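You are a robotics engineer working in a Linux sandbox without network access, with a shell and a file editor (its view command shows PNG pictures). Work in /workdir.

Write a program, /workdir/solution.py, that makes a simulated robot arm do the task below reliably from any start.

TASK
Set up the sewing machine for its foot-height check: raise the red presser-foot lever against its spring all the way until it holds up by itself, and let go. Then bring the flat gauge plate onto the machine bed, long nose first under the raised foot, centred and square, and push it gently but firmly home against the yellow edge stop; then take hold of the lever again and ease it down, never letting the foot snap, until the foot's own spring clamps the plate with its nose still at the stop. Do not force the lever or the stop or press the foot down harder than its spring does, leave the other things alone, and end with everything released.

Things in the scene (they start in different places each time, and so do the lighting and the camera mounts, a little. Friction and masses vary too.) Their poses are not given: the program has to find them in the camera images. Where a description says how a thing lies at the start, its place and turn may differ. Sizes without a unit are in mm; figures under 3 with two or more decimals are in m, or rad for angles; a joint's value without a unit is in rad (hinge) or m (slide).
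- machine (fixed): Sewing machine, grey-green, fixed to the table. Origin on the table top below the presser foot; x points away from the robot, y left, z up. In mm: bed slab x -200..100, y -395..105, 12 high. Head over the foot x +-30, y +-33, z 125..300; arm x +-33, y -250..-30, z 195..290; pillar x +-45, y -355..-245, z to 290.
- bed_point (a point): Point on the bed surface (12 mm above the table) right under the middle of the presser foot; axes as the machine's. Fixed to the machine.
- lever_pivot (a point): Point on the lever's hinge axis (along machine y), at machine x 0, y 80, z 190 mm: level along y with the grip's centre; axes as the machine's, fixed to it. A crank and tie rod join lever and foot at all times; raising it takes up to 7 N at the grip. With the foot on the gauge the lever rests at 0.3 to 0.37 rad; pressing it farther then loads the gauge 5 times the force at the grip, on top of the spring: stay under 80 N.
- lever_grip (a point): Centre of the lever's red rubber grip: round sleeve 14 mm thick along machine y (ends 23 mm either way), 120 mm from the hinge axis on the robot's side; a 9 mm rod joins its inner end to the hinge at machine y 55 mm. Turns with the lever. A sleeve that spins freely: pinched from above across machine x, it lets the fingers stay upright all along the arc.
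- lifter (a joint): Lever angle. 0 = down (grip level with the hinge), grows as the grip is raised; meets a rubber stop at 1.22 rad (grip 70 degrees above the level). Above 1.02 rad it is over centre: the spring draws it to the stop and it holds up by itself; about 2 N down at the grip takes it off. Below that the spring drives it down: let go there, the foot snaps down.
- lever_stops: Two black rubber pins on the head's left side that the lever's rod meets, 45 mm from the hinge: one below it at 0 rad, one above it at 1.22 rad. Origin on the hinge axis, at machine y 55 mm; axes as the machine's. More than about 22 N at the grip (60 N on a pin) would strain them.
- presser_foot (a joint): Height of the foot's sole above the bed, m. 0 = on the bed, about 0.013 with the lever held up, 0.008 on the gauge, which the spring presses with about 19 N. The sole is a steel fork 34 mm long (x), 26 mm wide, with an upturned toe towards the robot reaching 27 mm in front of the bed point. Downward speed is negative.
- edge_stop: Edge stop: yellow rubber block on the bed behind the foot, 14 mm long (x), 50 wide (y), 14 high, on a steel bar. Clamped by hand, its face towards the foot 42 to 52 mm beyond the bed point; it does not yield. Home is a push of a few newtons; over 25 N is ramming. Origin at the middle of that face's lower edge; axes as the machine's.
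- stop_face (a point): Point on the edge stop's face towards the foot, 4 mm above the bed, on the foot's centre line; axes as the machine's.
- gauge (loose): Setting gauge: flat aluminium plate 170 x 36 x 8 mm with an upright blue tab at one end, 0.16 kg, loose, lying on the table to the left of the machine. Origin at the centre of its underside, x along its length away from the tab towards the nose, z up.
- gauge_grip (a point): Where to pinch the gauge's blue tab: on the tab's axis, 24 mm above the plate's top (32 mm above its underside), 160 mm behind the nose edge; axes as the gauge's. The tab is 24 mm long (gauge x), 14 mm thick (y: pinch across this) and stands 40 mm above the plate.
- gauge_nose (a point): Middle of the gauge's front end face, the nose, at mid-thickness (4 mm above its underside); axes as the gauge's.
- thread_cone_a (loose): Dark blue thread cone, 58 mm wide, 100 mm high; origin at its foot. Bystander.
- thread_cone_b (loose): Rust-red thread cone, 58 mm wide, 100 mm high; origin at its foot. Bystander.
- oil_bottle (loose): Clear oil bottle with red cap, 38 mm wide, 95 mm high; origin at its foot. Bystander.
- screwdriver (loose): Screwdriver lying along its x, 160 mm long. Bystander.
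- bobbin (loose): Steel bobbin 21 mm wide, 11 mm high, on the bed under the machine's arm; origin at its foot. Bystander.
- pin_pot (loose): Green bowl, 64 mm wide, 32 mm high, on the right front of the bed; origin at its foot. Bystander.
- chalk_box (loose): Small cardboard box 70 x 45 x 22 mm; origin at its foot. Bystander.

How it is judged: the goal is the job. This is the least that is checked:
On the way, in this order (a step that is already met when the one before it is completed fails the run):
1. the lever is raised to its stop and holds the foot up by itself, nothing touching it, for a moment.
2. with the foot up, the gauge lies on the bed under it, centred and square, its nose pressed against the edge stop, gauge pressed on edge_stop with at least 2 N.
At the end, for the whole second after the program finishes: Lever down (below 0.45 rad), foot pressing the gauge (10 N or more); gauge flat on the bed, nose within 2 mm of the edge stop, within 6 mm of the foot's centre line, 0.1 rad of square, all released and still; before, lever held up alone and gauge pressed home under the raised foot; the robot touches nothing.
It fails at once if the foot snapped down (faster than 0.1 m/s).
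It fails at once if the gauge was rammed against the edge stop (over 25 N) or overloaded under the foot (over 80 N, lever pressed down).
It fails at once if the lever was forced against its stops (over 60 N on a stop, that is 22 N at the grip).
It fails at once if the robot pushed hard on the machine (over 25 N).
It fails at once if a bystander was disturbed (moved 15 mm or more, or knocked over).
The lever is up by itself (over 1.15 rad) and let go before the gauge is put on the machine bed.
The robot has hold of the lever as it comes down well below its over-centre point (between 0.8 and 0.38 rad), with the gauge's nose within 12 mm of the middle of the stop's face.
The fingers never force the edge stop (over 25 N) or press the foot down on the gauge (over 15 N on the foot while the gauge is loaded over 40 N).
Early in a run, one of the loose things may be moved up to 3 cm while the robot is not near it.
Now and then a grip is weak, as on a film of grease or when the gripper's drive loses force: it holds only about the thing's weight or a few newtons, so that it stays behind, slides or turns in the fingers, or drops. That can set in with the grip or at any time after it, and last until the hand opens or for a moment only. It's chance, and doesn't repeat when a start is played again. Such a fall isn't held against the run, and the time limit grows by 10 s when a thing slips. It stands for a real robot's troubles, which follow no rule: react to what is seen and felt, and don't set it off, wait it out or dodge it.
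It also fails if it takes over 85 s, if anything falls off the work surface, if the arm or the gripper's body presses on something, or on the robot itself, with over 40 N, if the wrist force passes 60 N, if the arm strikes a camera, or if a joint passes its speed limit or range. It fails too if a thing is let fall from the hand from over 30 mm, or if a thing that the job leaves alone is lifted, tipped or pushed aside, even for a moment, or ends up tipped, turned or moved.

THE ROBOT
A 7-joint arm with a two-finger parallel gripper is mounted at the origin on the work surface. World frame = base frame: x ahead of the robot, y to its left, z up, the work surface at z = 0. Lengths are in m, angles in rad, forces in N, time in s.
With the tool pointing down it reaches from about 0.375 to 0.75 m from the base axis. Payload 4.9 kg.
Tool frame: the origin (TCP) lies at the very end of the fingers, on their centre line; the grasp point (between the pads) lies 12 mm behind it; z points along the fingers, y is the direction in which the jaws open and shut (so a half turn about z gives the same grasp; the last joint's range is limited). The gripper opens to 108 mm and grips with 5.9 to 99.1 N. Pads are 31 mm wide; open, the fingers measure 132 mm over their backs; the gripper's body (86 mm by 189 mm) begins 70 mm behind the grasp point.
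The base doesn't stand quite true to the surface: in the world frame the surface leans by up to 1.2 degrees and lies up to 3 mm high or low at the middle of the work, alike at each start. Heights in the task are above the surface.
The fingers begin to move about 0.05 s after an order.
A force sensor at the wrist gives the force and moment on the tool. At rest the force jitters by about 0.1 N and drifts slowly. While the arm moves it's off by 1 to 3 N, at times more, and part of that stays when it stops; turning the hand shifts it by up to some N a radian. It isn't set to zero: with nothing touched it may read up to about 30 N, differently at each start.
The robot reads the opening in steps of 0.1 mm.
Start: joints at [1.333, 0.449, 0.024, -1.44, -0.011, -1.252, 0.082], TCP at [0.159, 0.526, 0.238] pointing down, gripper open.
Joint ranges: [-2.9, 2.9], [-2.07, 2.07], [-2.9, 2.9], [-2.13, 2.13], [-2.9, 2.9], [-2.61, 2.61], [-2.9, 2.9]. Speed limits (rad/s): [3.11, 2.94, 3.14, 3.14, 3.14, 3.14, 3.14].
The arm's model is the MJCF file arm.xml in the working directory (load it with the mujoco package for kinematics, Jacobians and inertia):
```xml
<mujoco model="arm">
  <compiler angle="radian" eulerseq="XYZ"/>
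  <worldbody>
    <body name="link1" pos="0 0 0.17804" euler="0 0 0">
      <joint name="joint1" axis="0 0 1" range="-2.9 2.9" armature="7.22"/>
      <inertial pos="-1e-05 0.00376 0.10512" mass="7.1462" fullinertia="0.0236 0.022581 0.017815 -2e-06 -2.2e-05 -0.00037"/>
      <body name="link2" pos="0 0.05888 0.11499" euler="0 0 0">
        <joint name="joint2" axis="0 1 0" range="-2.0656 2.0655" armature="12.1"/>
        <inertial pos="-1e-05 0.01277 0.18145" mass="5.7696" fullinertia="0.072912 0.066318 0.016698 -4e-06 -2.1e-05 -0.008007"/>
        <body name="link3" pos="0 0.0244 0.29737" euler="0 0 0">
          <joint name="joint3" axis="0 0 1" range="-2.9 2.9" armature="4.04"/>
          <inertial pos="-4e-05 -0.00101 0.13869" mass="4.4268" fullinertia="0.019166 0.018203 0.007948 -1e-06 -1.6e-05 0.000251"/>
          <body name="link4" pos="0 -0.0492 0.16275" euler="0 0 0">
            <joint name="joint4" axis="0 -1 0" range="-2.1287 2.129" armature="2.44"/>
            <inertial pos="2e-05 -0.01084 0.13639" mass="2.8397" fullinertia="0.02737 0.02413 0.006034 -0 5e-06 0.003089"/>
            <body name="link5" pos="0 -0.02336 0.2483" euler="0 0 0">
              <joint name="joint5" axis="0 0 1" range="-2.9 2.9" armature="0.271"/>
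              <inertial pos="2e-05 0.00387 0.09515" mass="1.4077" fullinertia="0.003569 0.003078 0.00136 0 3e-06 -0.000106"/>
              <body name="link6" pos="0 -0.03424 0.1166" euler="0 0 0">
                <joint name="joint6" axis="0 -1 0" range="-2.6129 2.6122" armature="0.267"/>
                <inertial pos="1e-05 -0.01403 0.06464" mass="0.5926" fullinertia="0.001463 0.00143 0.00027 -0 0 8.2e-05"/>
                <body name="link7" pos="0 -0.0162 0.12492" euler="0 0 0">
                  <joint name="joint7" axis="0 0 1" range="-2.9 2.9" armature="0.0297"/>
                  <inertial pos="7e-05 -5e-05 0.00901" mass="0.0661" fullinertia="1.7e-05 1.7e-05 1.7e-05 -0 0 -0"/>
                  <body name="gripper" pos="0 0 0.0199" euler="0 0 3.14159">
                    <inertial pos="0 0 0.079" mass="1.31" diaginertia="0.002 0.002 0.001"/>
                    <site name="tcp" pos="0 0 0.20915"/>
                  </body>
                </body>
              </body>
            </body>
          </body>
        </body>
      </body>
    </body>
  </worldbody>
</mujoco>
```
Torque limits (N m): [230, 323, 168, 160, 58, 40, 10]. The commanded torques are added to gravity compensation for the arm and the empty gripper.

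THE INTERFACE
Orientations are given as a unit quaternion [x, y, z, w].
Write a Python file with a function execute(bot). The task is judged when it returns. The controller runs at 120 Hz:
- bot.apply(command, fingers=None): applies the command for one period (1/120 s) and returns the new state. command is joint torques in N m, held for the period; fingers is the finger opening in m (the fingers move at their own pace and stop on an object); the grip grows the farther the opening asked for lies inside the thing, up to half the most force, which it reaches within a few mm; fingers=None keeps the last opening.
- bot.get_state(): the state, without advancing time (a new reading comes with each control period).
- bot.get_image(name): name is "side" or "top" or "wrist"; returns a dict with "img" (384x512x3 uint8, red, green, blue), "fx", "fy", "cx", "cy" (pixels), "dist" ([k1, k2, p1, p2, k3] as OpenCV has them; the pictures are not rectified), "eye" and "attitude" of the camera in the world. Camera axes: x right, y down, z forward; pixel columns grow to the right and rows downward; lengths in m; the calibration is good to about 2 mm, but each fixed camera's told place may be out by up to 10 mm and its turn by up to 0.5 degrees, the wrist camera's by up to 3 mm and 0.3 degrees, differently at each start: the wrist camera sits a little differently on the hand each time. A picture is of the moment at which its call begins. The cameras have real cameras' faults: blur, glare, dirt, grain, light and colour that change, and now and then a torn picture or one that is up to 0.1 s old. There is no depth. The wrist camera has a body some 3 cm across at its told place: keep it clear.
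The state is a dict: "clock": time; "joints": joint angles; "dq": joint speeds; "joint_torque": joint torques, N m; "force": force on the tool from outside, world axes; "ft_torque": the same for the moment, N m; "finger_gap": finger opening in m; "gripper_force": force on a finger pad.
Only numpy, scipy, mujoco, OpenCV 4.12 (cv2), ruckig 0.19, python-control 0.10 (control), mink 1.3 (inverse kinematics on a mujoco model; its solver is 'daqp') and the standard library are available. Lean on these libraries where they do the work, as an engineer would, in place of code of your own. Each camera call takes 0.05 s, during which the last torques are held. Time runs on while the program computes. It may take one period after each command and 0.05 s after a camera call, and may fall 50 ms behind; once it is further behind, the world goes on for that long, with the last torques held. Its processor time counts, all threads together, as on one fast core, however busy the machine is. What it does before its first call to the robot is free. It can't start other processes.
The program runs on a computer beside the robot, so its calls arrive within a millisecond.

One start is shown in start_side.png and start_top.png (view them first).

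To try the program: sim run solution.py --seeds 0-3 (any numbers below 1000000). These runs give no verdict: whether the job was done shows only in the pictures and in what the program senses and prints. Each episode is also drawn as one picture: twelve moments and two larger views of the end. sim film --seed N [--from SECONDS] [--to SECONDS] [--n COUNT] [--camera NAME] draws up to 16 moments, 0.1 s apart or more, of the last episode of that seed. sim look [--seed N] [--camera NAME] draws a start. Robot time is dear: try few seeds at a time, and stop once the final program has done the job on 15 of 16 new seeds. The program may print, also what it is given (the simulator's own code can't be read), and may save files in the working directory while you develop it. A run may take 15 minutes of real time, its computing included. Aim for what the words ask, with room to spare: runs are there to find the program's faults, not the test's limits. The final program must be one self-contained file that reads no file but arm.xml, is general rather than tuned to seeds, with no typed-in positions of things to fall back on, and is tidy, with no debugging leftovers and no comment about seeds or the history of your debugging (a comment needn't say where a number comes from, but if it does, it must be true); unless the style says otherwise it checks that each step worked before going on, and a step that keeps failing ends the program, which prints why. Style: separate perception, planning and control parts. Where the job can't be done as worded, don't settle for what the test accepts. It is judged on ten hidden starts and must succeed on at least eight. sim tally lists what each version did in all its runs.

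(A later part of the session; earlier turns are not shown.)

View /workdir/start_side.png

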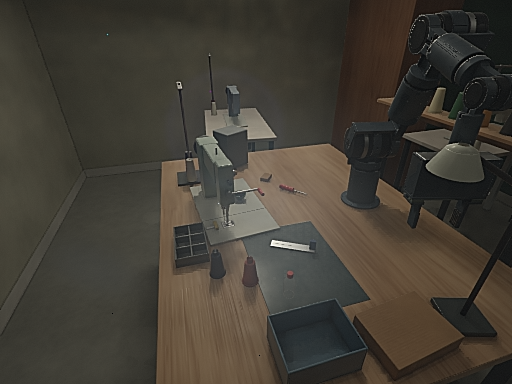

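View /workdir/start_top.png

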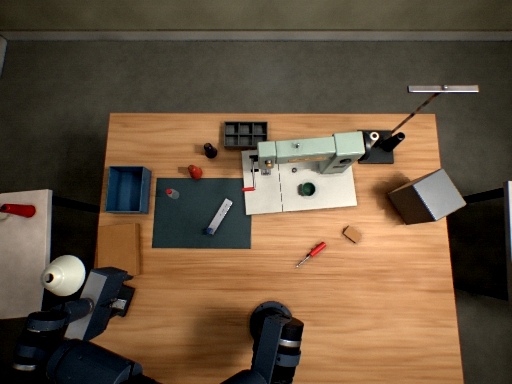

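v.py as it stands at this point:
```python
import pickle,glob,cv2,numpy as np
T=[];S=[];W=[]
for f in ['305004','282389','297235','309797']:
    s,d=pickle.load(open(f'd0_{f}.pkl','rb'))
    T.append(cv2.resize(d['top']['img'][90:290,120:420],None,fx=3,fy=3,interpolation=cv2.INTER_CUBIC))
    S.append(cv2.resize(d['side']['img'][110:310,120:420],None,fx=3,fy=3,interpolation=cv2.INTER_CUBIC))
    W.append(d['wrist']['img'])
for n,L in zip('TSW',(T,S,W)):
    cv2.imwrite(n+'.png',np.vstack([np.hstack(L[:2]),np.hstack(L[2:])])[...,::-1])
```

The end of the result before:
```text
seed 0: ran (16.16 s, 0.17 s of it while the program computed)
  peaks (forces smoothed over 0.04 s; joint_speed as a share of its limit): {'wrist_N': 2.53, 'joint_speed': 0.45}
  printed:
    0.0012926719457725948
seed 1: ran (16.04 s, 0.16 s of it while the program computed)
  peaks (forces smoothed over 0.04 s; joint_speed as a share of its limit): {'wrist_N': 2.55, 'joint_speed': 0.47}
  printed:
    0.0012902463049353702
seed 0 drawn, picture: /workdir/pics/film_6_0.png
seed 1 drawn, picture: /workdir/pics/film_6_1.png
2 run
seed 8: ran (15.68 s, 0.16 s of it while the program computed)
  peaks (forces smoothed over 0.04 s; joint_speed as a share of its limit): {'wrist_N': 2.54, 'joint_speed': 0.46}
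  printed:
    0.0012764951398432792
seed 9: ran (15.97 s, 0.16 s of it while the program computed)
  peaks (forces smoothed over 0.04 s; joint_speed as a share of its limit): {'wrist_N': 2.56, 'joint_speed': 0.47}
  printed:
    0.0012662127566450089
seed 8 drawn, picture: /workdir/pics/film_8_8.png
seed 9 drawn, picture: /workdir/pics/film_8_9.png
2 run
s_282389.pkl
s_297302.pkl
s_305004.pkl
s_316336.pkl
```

```bash
cd /workdir; cat > v.py <<'E'
import pickle,glob,cv2,numpy as np
np.set_printoptions(precision=2,suppress=True,linewidth=200)
R=[]
for f in sorted(glob.glob('data/s_*')):
    top,M,G,out,log=pickle.load(open(f,'rb'))
    R.append(np.vstack([o[1]['img'][:270] for o in out]))
cv2.imwrite('W.png',np.hstack(R)[...,::-1])
for r in log[::24]: print(r[0].round(2),r[1:8]*1e3,r[15:22],r[29:32],r[35:38]*1e3,r[38])
print(log[:,22:29][-30:].std(0), log[-1,40:])
import matplotlib
E
python v.py
```

View /workdir/W.png

```text
0.22 [ 0.02  0.   -0.01 -0.    0.01  0.01  0.02] [ 0.  0. -0. -0.  0.  0.  0.] [-0.42 -3.26  4.89] [ 0.06 -0.02  0.01] 0.10759
0.42 [-2.66 -0.31  4.16  0.13  1.04 -1.62 -5.25] [ 14.94   6.42 -12.61   2.31   0.66  -0.2   -0.1 ] [0.19 0.68 5.56] [-1.06  0.08 -0.23] 0.10759
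0.62 [-1.42 -0.22  2.14 -0.14 -0.07 -0.55 -0.03] [ 6.92  4.93 -5.8   2.08  0.75 -0.32 -0.14] [-1.37  1.68  4.97] [-0.32 -0.01 -0.16] 0.10759
0.82 [-0.86 -0.13  0.77 -1.74  0.07  0.28 12.03] [ 3.7   4.52 -3.46  0.73  0.76 -0.37 -0.06] [-0.29  2.7   4.32] [-0.08 -0.67 -0.63] 0.10759
1.02 [-0.72 -0.81  0.43 -0.81  0.24  0.04  6.82] [ 0.2   0.03 -2.61 -0.96  0.76 -0.4   0.08] [ 0.6  -0.01  4.42] [-0.04 -0.31  0.03] 0.10759
1.22 [-0.27  0.58  0.06 -0.01 -0.11 -0.17  2.03] [-1.59  0.21 -2.29 -1.56  0.75 -0.43  0.14] [-0.42  1.43  4.88] [ 0.08 -0.13 -0.23] 0.10759
1.42 [-0.15  0.29  0.06  1.34 -0.11 -0.52  0.64] [-2.3   2.89 -2.18  0.03  0.73 -0.44  0.15] [-1.92  0.46  4.59] [0.23 0.32 0.28] 0.10759
1.62 [-0.05  0.06  0.06  0.49 -0.1  -0.17  0.01] [-2.59  3.7  -2.04  1.16  0.72 -0.45  0.16] [-0.12  1.53  5.19] [0.08 0.12 0.1 ] 0.10759
1.82 [-0.    0.09  0.07  0.19 -0.05  0.12 -1.4 ] [-2.68  4.02 -1.92  1.55  0.72 -0.43  0.15] [-0.22  1.65  6.33] [0.07 0.11 0.02] 0.10759
2.02 [ 0.52  0.03 -0.09 -0.05 -0.32  0.24 -6.31] [-2.35  4.25 -1.86  1.7   0.71 -0.4   0.11] [-0.66  2.21  5.12] [-0.03  0.1   0.01] 0.10759
2.22 [ 0.55  0.01 -0.02 -0.04 -0.25  0.17 -7.87] [ 0.41  4.35 -1.81  1.72  0.7  -0.38 -0.02] [-0.61  2.12  5.55] [-0.07  0.14  0.02] 0.10759
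2.42 [ 0.17  0.01  0.   -0.01 -0.05  0.02 -2.32] [ 1.68  4.42 -1.77  1.71  0.7  -0.38 -0.09] [-0.5   2.13  5.29] [-0.03  0.05 -0.  ] 0.10759
2.67 [ 0.31  0.39 -0.8   0.13  0.6  -0.18 -1.27] [ 0.91  1.59 -0.1   1.52  0.59 -0.34 -0.1 ] [-0.8   2.08  5.32] [-0.02 -0.   -0.01] 0.10759
2.87 [-0.32 -0.24 -0.14 -1.65 -1.42  3.3  -3.65] [ 1.14  3.21 -1.2   0.38  0.59 -0.21 -0.13] [-0.96  1.84  5.33] [ 1.04 -0.89 -0.24] 0.10759
3.07 [-0.28 -0.56  0.15 -0.68 -3.93  1.76 -5.45] [-0.99 -1.37 -1.58 -1.09 -0.14  0.18 -0.2 ] [-2.53 -0.15  5.39] [ 0.85 -1.26  0.21] 0.10759
3.27 [-0.07 -0.14  0.1  -0.25 -1.26  0.52 -2.89] [-1.81 -3.33 -1.62 -1.61 -0.53  0.33 -0.26] [-0.82  1.99  4.94] [ 0.24 -0.37  0.06] 0.10759
3.47 [-0.05 -0.07  0.01 -0.03 -0.31  0.21 -0.93] [-2.15 -4.17 -1.66 -1.77 -0.65  0.37 -0.28] [-2.06  1.41  5.56] [ 0.1  -0.09  0.04] 0.10759
3.67 [-0.07 -0.01  0.04 -0.05 -0.07  0.06 -0.47] [-2.24 -4.22 -1.64 -1.83 -0.68  0.39 -0.29] [0.31 0.8  6.08] [ 0.02 -0.05 -0.03] 0.10759
3.87 [-0.01  0.02  0.02  0.    0.05  0.01 -0.39] [-2.32 -4.24 -1.64 -1.84 -0.68  0.39 -0.3 ] [ 1.64 -0.28  5.15] [ 0.03  0.04 -0.01] 0.10759
4.07 [ 0.    0.01 -0.15 -0.01  5.07  0.05  0.67] [-2.26 -4.17 -1.59 -1.79 -0.37  0.4  -0.3 ] [0.35 0.65 5.56] [-0.29  1.61 -0.26] 0.10759
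4.27 [-0.07  0.01 -0.14 -0.02  2.94 -0.02  4.84] [-2.3  -4.25 -1.59 -1.79  0.33  0.39 -0.26] [ 0.42 -0.2   4.91] [-0.13  0.8  -0.13] 0.10759
4.47 [ 0.41  0.82 -0.19  0.28  0.56 -0.36  5.34] [-1.96 -2.11 -1.65 -1.7   0.58  0.38 -0.18] [0.35 0.08 5.44] [-0.09  0.31 -0.2 ] 0.10759
4.67 [ 0.47  0.4  -0.12  0.84 -0.06 -1.09  3.22] [ 0.48  2.1  -1.66 -0.92  0.65  0.28 -0.12] [0.36 0.43 5.59] [-0.11  0.31  0.13] 0.10759
4.92 [ 0.07  0.04  0.39  0.53 -0.44 -1.75  1.54] [ 1.56  3.32 -1.48  0.36  0.66  0.1  -0.09] [0.53 0.23 5.56] [-0.45  0.15  0.02] 0.10759
5.12 [ 0.1   0.1  -0.14 -0.88  0.21  0.82 -1.02] [ 1.94  4.02 -1.39  0.71  0.67 -0.1  -0.08] [0.08 0.54 6.35] [-0.01 -0.16 -0.31] 0.10121
5.32 [-0.67 -0.05  0.01 -0.82  0.44  1.79 -1.82] [ 0.57  4.18 -1.61 -0.86  0.68  0.19 -0.1 ] [-0.38  0.37  5.62] [ 0.36 -0.32 -0.2 ] 0.075835
5.52 [-0.27 -0.01  0.03 -0.23  0.21  0.54 -0.44] [-1.37  4.15 -1.76 -1.49  0.69  0.34 -0.12] [ 0.57 -0.11  4.2 ] [ 0.11 -0.09 -0.07] 0.052055
5.72 [ 0.13 -0.02 -0.01 -0.04 -0.12  0.04  0.68] [-1.65  4.47 -1.66 -1.68  0.7   0.37 -0.12] [0.32 0.4  5.02] [-0.03  0.01  0.  ] 0.050025
5.92 [ 0.52  0.05 -0.05  0.22 -0.31 -0.31  0.3 ] [-0.32  4.45 -1.63 -1.54  0.68  0.35 -0.11] [0.37 0.16 5.31] [-0.1   0.16  0.07] 0.050025
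6.17 [ 0.1  -0.14  0.01  0.34 -0.27 -0.61  0.14] [ 1.07  4.01 -1.54 -1.14  0.66  0.28 -0.11] [0.58 0.12 5.27] [-0.07  0.08  0.15] 0.050025
6.37 [ 0.19 -0.76  0.08 -0.41 -0.24  0.01  8.73] [ 1.8   2.53 -1.59 -0.92  0.67  0.2  -0.07] [0.94 0.64 5.04] [-0.15 -0.06  0.17] 0.050025
6.57 [-0.12 -0.42  0.25 -0.28 -5.16  0.61  9.74] [ 1.82 -2.07 -1.6  -1.45  0.28  0.29  0.08] [0.64 0.67 5.38] [ 0.24 -1.55  0.26] 0.050025
6.77 [-0.13 -0.11  0.12 -0.08 -2.59  0.18  5.89] [ 0.84 -3.66 -1.55 -1.69 -0.36  0.35  0.19] [-0.53  1.02  5.43] [ 0.08 -0.76  0.09] 0.050025
6.97 [ 0.21 -0.04  0.02 -0.04 -0.94  0.08  2.16] [ 1.26 -4.18 -1.57 -1.8  -0.59  0.37  0.24] [-0.8   0.37  5.83] [-0.01 -0.16  0.03] 0.050025
7.17 [ 0.05  0.01 -0.04 -0.02 -0.27  0.04  0.81] [ 1.82 -4.47 -1.59 -1.82 -0.66  0.38  0.26] [-0.3   1.52  6.09] [-0.   -0.05  0.01] 0.050025
7.37 [ 0.05  0.03 -0.01  0.01 -0.15 -0.02  0.42] [ 1.97 -4.46 -1.57 -1.81 -0.69  0.38  0.27] [-1.1   0.97  3.71] [-0.01 -0.04 -0.  ] 0.050025
7.57 [ 0.06  0.01  0.06 -0.01 -0.06  0.05  0.23] [ 2.11 -4.57 -1.57 -1.81 -0.7   0.39  0.27] [-0.72  1.95  5.78] [ 0.    0.02 -0.01] 0.050025
7.77 [-0.01 -0.01  0.04  0.03  0.   -0.04 -2.25] [ 2.19 -4.43 -1.53 -1.79 -0.71  0.39  0.26] [-0.61  2.86  5.38] [0.   0.04 0.  ] 0.050025
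7.97 [-0.42 -0.03  0.91  0.03 -0.14 -0.03 -4.97] [ 1.93 -4.46 -0.12 -1.76 -0.7   0.38  0.21] [-0.74  1.95  5.37] [-0.    0.21 -0.11] 0.050025
8.17 [-0.55  0.02  0.35  0.03  0.11 -0.07 -3.39] [-0.54 -4.3   1.06 -1.72 -0.69  0.38  0.14] [-0.91  1.97  5.35] [ 0.02 -0.04 -0.05] 0.050025
8.37 [-0.18 -0.01  0.11  0.02  0.03 -0.02 -1.27] [-1.66 -4.15  1.43 -1.67 -0.68  0.38  0.11] [-0.79  1.95  5.18] [-0.   -0.02 -0.02] 0.050025
8.62 [-0.06  0.01  0.05  0.   -0.01 -0.05  0.17] [-1.74 -3.42  1.2  -1.69 -0.67  0.37  0.11] [-0.76  1.89  5.38] [-0.   -0.02 -0.  ] 0.050025
8.82 [-0.12  0.79 -0.14  0.    5.93  0.22 -9.39] [-2.06 -0.56  1.46 -1.74 -0.35  0.38  0.06] [-0.02  3.03  5.38] [-0.12  1.54 -0.45] 0.03364
9.02 [-0.13  0.25 -0.13 -0.04  3.13  0.17 -8.06] [-2.25  2.83  1.49 -1.81  0.37  0.38 -0.07] [0.08 2.35 5.83] [-0.01  0.71 -0.17] 0.01479
9.22 [-0.03  0.06  0.01 -0.09  1.15  0.14 -3.76] [-2.4   3.79  1.43 -1.93  0.64  0.39 -0.15] [-1.1   1.98  3.51] [ 0.02  0.25 -0.06] 0.014065
9.42 [-0.02  0.08  0.05  0.06  0.14 -0.05  1.07] [-2.51  4.17  1.49 -1.92  0.73  0.4  -0.17] [-1.08  2.03  3.86] [ 0.03  0.06 -0.02] 0.014065
9.62 [ 0.23  0.03 -0.82  0.14 -0.08 -0.4   2.47] [-2.42  4.7   0.94 -1.83  0.72  0.38 -0.14] [-0.92  2.36  5.17] [ 0.01 -0.23  0.18] 0.014065
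9.82 [ 0.67 -0.04 -0.59  0.37 -0.21 -0.86  1.4 ] [-0.82  4.42 -0.64 -1.48  0.69  0.3  -0.11] [-0.91  2.14  5.28] [-0.07  0.11  0.19] 0.014065
10.07 [ 0.16 -0.18  0.09  0.53 -0.3  -1.23  0.53] [ 0.91  3.96 -1.08 -0.85  0.67  0.16 -0.1 ] [-0.99  2.27  5.33] [-0.13  0.25  0.13] 0.014065
10.27 [ 0.15 -0.9  -0.02  1.14 -5.4  -2.53  7.52] [ 1.69  1.56 -1.31  0.25  0.49 -0.05 -0.07] [-0.47  2.74  4.43] [-0.34 -0.81  0.63] 0.014065
10.47 [ 0.06 -0.38  0.07  0.46 -4.06 -1.3   9.03] [ 2.04 -2.57 -1.53  1.28 -0.31 -0.27  0.07] [-1.26  2.89  3.51] [-0.25 -0.76  0.28] 0.014065
10.67 [ 0.06 -0.14 -0.03  0.15 -1.47 -0.58  3.7 ] [ 2.15 -3.95 -1.64  1.6  -0.67 -0.38  0.16] [-0.45  3.7   6.05] [-0.08 -0.33  0.13] 0.014065
10.87 [ 0.   -0.05  0.07  0.1  -0.12 -0.09 -1.08] [ 2.21 -4.53 -1.71  1.77 -0.77 -0.41  0.17] [-0.43  2.43  5.23] [0.01 0.03 0.03] 0.014065
11.07 [-0.15 -0.06  0.94 -0.07  0.03  0.17 -2.31] [ 2.2  -4.62 -0.55  1.81 -0.74 -0.4   0.14] [-0.82  2.27  5.05] [-0.02  0.38 -0.15] 0.014065
11.27 [0.07 0.9  0.32 0.   0.02 0.07 0.07] [ 2.09 -2.06  0.88  1.71 -0.69 -0.39  0.12] [-0.22  2.15  5.83] [-0.04  0.13 -0.3 ] 0.028275
11.47 [-0.06  0.38 -0.11  0.01  5.47 -0.09  2.52] [ 2.3   2.18  1.38  1.72 -0.36 -0.4   0.14] [-0.16  1.09  5.27] [-0.33  1.51 -0.37] 0.054375
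11.67 [ 0.08  0.11 -0.04 -0.02  3.04 -0.21  1.62] [ 2.6   3.66  1.49  1.69  0.36 -0.45  0.18] [0.48 2.41 4.71] [-0.33  0.82 -0.22] 0.059885
11.87 [ 0.02  0.11 -0.    0.09  1.01 -0.14 -0.11] [ 3.01  4.51  1.69  1.77  0.64 -0.48  0.19] [-0.79  2.58  5.96] [-0.1   0.3  -0.05] 0.06003
12.07 [-0.05  0.01 -0.01 -0.01  0.19  0.08 -1.06] [ 2.87  4.69  1.68  1.83  0.73 -0.49  0.18] [0.18 2.93 4.27] [ 0.04  0.04 -0.  ] 0.06003
12.27 [-0.11 -0.02 -0.04 -0.01 -0.07  0.22 -2.2 ] [ 2.56  4.82  1.62  1.87  0.73 -0.45  0.16] [-0.67  3.21  5.67] [ 0.13 -0.03  0.03] 0.06003
12.47 [-0.06 -0.07 -0.22 -0.13 -0.01  0.27 -2.27] [ 2.28  4.67  1.34  1.83  0.7  -0.41  0.12] [-0.6   2.24  5.63] [ 0.12 -0.09  0.05] 0.06003
12.67 [-0.02 -0.01 -0.42 -0.09  0.21  0.21 -2.43] [ 2.02  4.22  0.61  1.7   0.68 -0.37  0.09] [-0.57  2.2   5.58] [ 0.14 -0.11  0.09] 0.06003
12.92 [-0.08 -0.08 -0.53 -0.06  0.34  0.16 -2.51] [ 1.77  3.87 -0.49  1.61  0.68 -0.34  0.06] [-0.6   2.4   5.31] [ 0.15 -0.13  0.12] 0.06003
13.12 [ 0.13  0.09 -0.2  -1.72  0.21  3.51 -5.75] [ 1.54  4.12 -1.24  0.63  0.7  -0.17  0.01] [-0.08  2.74  6.42] [ 0.64 -0.14 -0.42] 0.06003
13.32 [-0.21 -0.06  0.77 -0.76 -0.13  1.77 -4.74] [ 1.67  4.3  -0.8  -1.01  0.69  0.2  -0.07] [-0.26  3.84  6.  ] [ 0.19  0.1  -0.35] 0.06003
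13.52 [-0.48 -0.    0.52 -0.25  0.16  0.56 -1.98] [-0.55  4.29  0.65 -1.63  0.7   0.35 -0.12] [0.48 0.93 4.46] [ 0.1  -0.02 -0.19] 0.06003
13.72 [-0.15  0.04  0.2   0.03 -0.01  0.07  0.45] [-1.69  4.62  1.26 -1.8   0.71  0.39 -0.13] [-1.03  2.76  4.29] [-0.01 -0.01 -0.08] 0.06003
13.92 [ 0.06 -0.05 -0.59  0.09  0.   -0.2   0.93] [-2.02  4.73  0.88 -1.76  0.7   0.39 -0.12] [-0.67  2.74  5.29] [ 0.1  -0.16  0.18] 0.06003
14.12 [ 0.27  0.01 -0.54  0.23  0.05 -0.56  0.4 ] [-1.51  4.56 -0.61 -1.55  0.68  0.34 -0.11] [-0.76  2.76  5.23] [-0.03 -0.04  0.19] 0.06003
14.37 [ 0.43 -0.01 -0.19  0.32 -0.28 -0.8  -0.02] [-0.09  4.41 -1.22 -1.15  0.66  0.25 -0.11] [-0.59  2.6   5.2 ] [-0.2   0.09  0.13] 0.06003
[0.53 0.73 0.38 0.13 0.02 0.02 0.  ] [ 1.31  0.81 -0.9  -1.56  0.64 -1.02  0.36]
```

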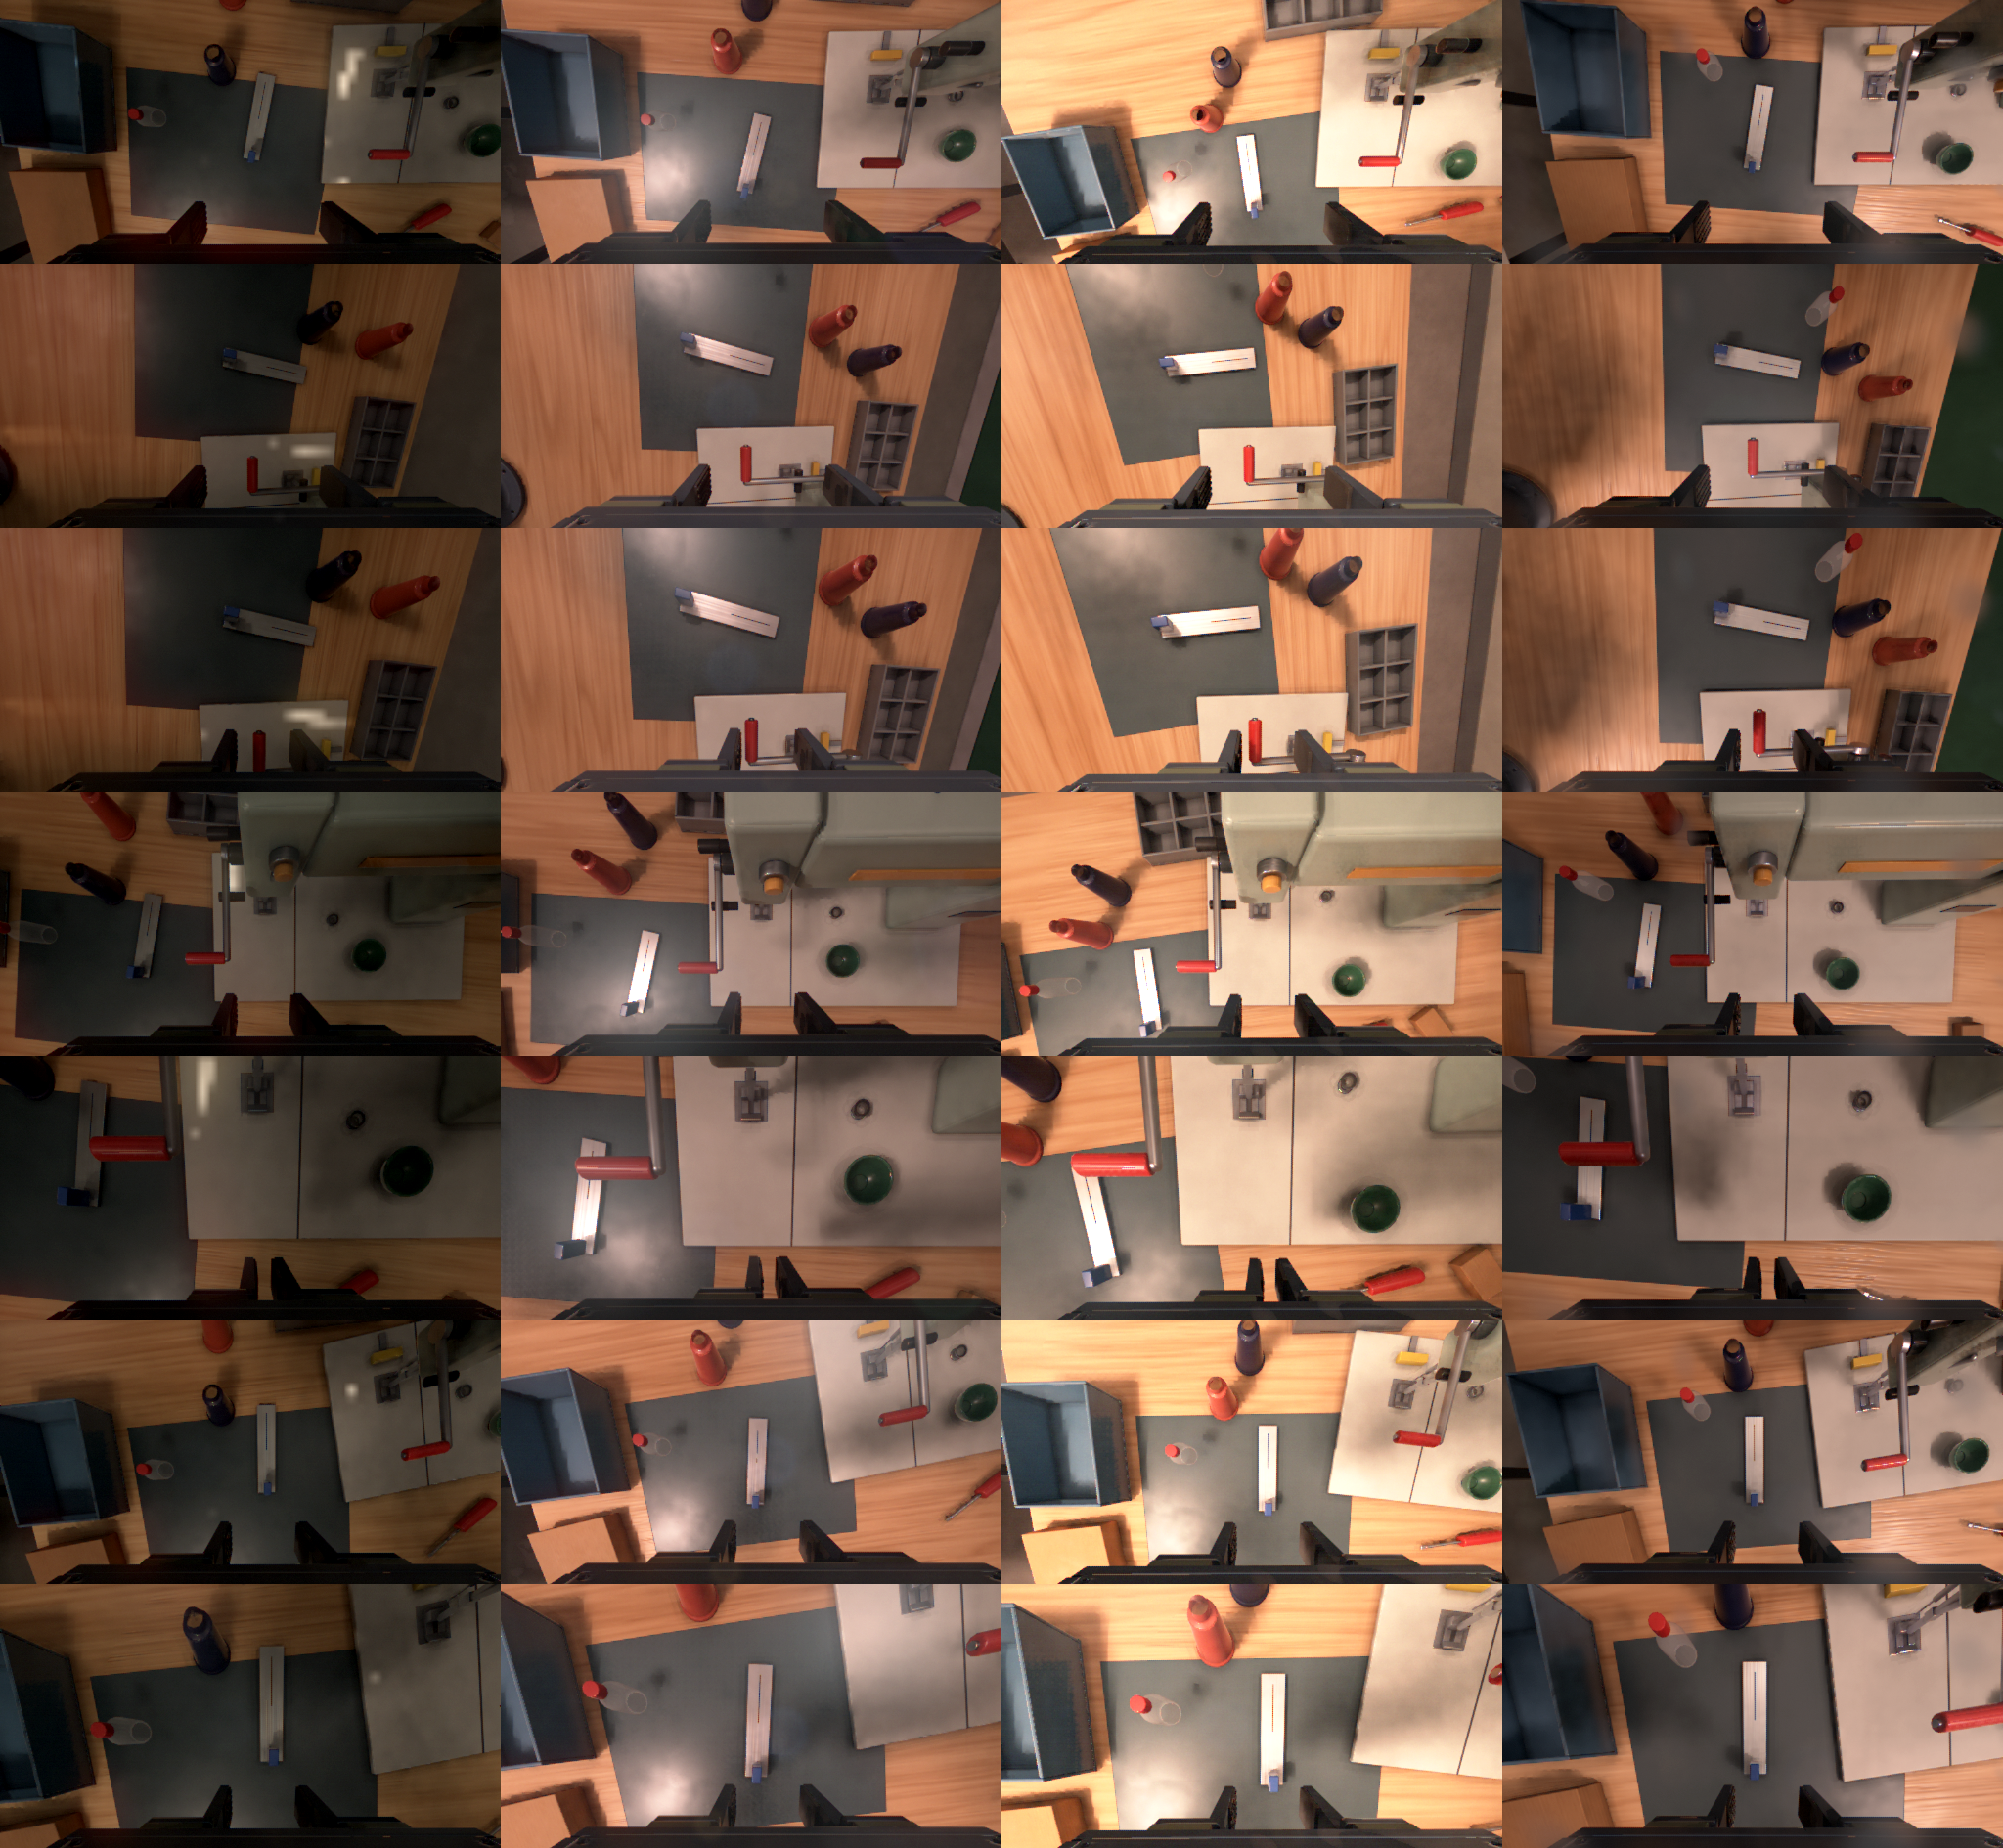

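```bash
cd /workdir; cat > v.py <<'E'
import pickle,glob,cv2,numpy as np
np.set_printoptions(precision=3,suppress=True,linewidth=200)
R=[]
z=lambda i:cv2.resize(i,(450,450),interpolation=cv2.INTER_CUBIC)
for f in sorted(glob.glob('data/s_*')):
    top,M,G,out,log=pickle.load(open(f,'rb'))
    I=[o[1]['img'] for o in out]
    R.append(np.hstack([z(I[0][15:200,300:485]),z(I[1][150:260,195:305]),z(I[6][55:215,195:355]),z(I[4][20:220,70:270])]))
cv2.imwrite('W.png',np.vstack(R)[...,::-1])
print(log[1200:1700:12][:,[0,29,30,31,32,33,34]]); print(log[1400:1420,29:35])
E
python v.py
```

View /workdir/W.png

```text
[[10.467 -1.256  2.894  3.511  0.008  0.259 -0.031]
 [10.567 -1.781  2.908  5.071  0.022  0.27  -0.031]
 [10.667 -0.452  3.698  6.055  0.027  0.278 -0.025]
 [10.767 -0.45   1.888  5.208  0.043  0.259 -0.03 ]
 [10.867 -0.425  2.434  5.231  0.039  0.267 -0.027]
 [10.967 -1.269  2.468  5.744  0.056  0.306 -0.027]
 [11.067 -0.82   2.265  5.049  0.022  0.336 -0.031]
 [11.167 -0.706  1.766  4.968 -0.046  0.337 -0.044]
 [11.267 -0.223  2.149  5.831 -0.087  0.326 -0.048]
 [11.367 -0.482  0.06   4.723 -0.079  0.311 -0.04 ]
 [11.467 -0.165  1.091  5.27  -0.061  0.294 -0.045]
 [11.567 -0.189  1.966  5.956 -0.002  0.301 -0.029]
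 [11.667  0.485  2.413  4.707  0.062  0.28  -0.029]
 [11.767 -0.612  2.281  6.022  0.042  0.254 -0.024]
 [11.867 -0.794  2.578  5.961  0.063  0.228 -0.025]
 [11.967  0.519  3.812  5.745  0.136  0.229 -0.023]
 [12.067  0.176  2.934  4.274  0.172  0.218 -0.007]
 [12.167 -1.374  4.088  5.912  0.173  0.2   -0.021]
 [12.267 -0.668  3.212  5.67   0.15   0.193 -0.02 ]
 [12.367 -0.693  2.429  5.815  0.082  0.192 -0.023]
 [12.467 -0.601  2.24   5.632  0.059  0.188 -0.028]
 [12.567 -0.648  2.232  5.557  0.069  0.198 -0.028]
 [12.667 -0.572  2.203  5.584  0.065  0.195 -0.022]
 [12.767 -0.63   2.215  5.58   0.061  0.195 -0.024]
 [12.917 -0.598  2.398  5.308  0.068  0.198 -0.019]
 [13.017 -0.205  1.975  5.71   0.059  0.172 -0.027]
 [13.117 -0.077  2.742  6.424  0.068  0.186 -0.021]
 [13.217 -1.132  2.227  5.443  0.044  0.188 -0.032]
 [13.317 -0.264  3.838  6.001  0.057  0.184 -0.025]
 [13.417 -1.427  2.356  5.595  0.075  0.21  -0.027]
 [13.517  0.48   0.934  4.464  0.065  0.204 -0.022]
 [13.617 -0.162  2.39   5.016  0.067  0.211 -0.032]
 [13.717 -1.031  2.76   4.293  0.068  0.186 -0.024]
 [13.817 -0.606  2.674  5.43   0.065  0.187 -0.026]
 [13.917 -0.667  2.737  5.285  0.057  0.197 -0.029]
 [14.017 -0.7    2.766  5.311  0.07   0.199 -0.027]
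 [14.117 -0.757  2.765  5.227  0.061  0.197 -0.025]
 [14.217 -0.56   2.64   5.37   0.063  0.195 -0.032]
 [14.367 -0.591  2.598  5.197  0.057  0.186 -0.038]]
[[-1.335  4.082  5.195  0.167  0.209 -0.022]
 [-1.605  4.041  5.329  0.168  0.216 -0.015]
 [-1.773  4.341  5.497  0.158  0.208 -0.007]
 [-1.663  4.421  6.049  0.17   0.203 -0.019]
 [-1.374  4.088  5.912  0.173  0.2   -0.021]
 [-1.042  4.187  5.69   0.176  0.201 -0.013]
 [-0.79   3.904  5.475  0.176  0.196 -0.032]
 [-0.752  3.298  5.251  0.163  0.205 -0.015]
 [-1.051  3.41   5.536  0.155  0.209 -0.018]
 [-0.927  3.812  5.245  0.176  0.213 -0.028]
 [-0.874  3.947  5.009  0.177  0.21  -0.025]
 [-0.544  3.457  4.992  0.159  0.204 -0.029]
 [-0.606  3.309  5.349  0.173  0.2   -0.025]
 [-0.862  3.063  5.407  0.166  0.203 -0.014]
 [-0.643  2.967  5.677  0.161  0.201 -0.018]
 [-0.987  3.248  6.137  0.159  0.194 -0.017]
 [-0.668  3.212  5.67   0.15   0.193 -0.02 ]
 [-0.461  3.179  5.626  0.142  0.188 -0.021]
 [-0.72   3.223  5.749  0.13   0.202 -0.026]
 [-0.631  3.069  5.805  0.134  0.2   -0.018]]
```

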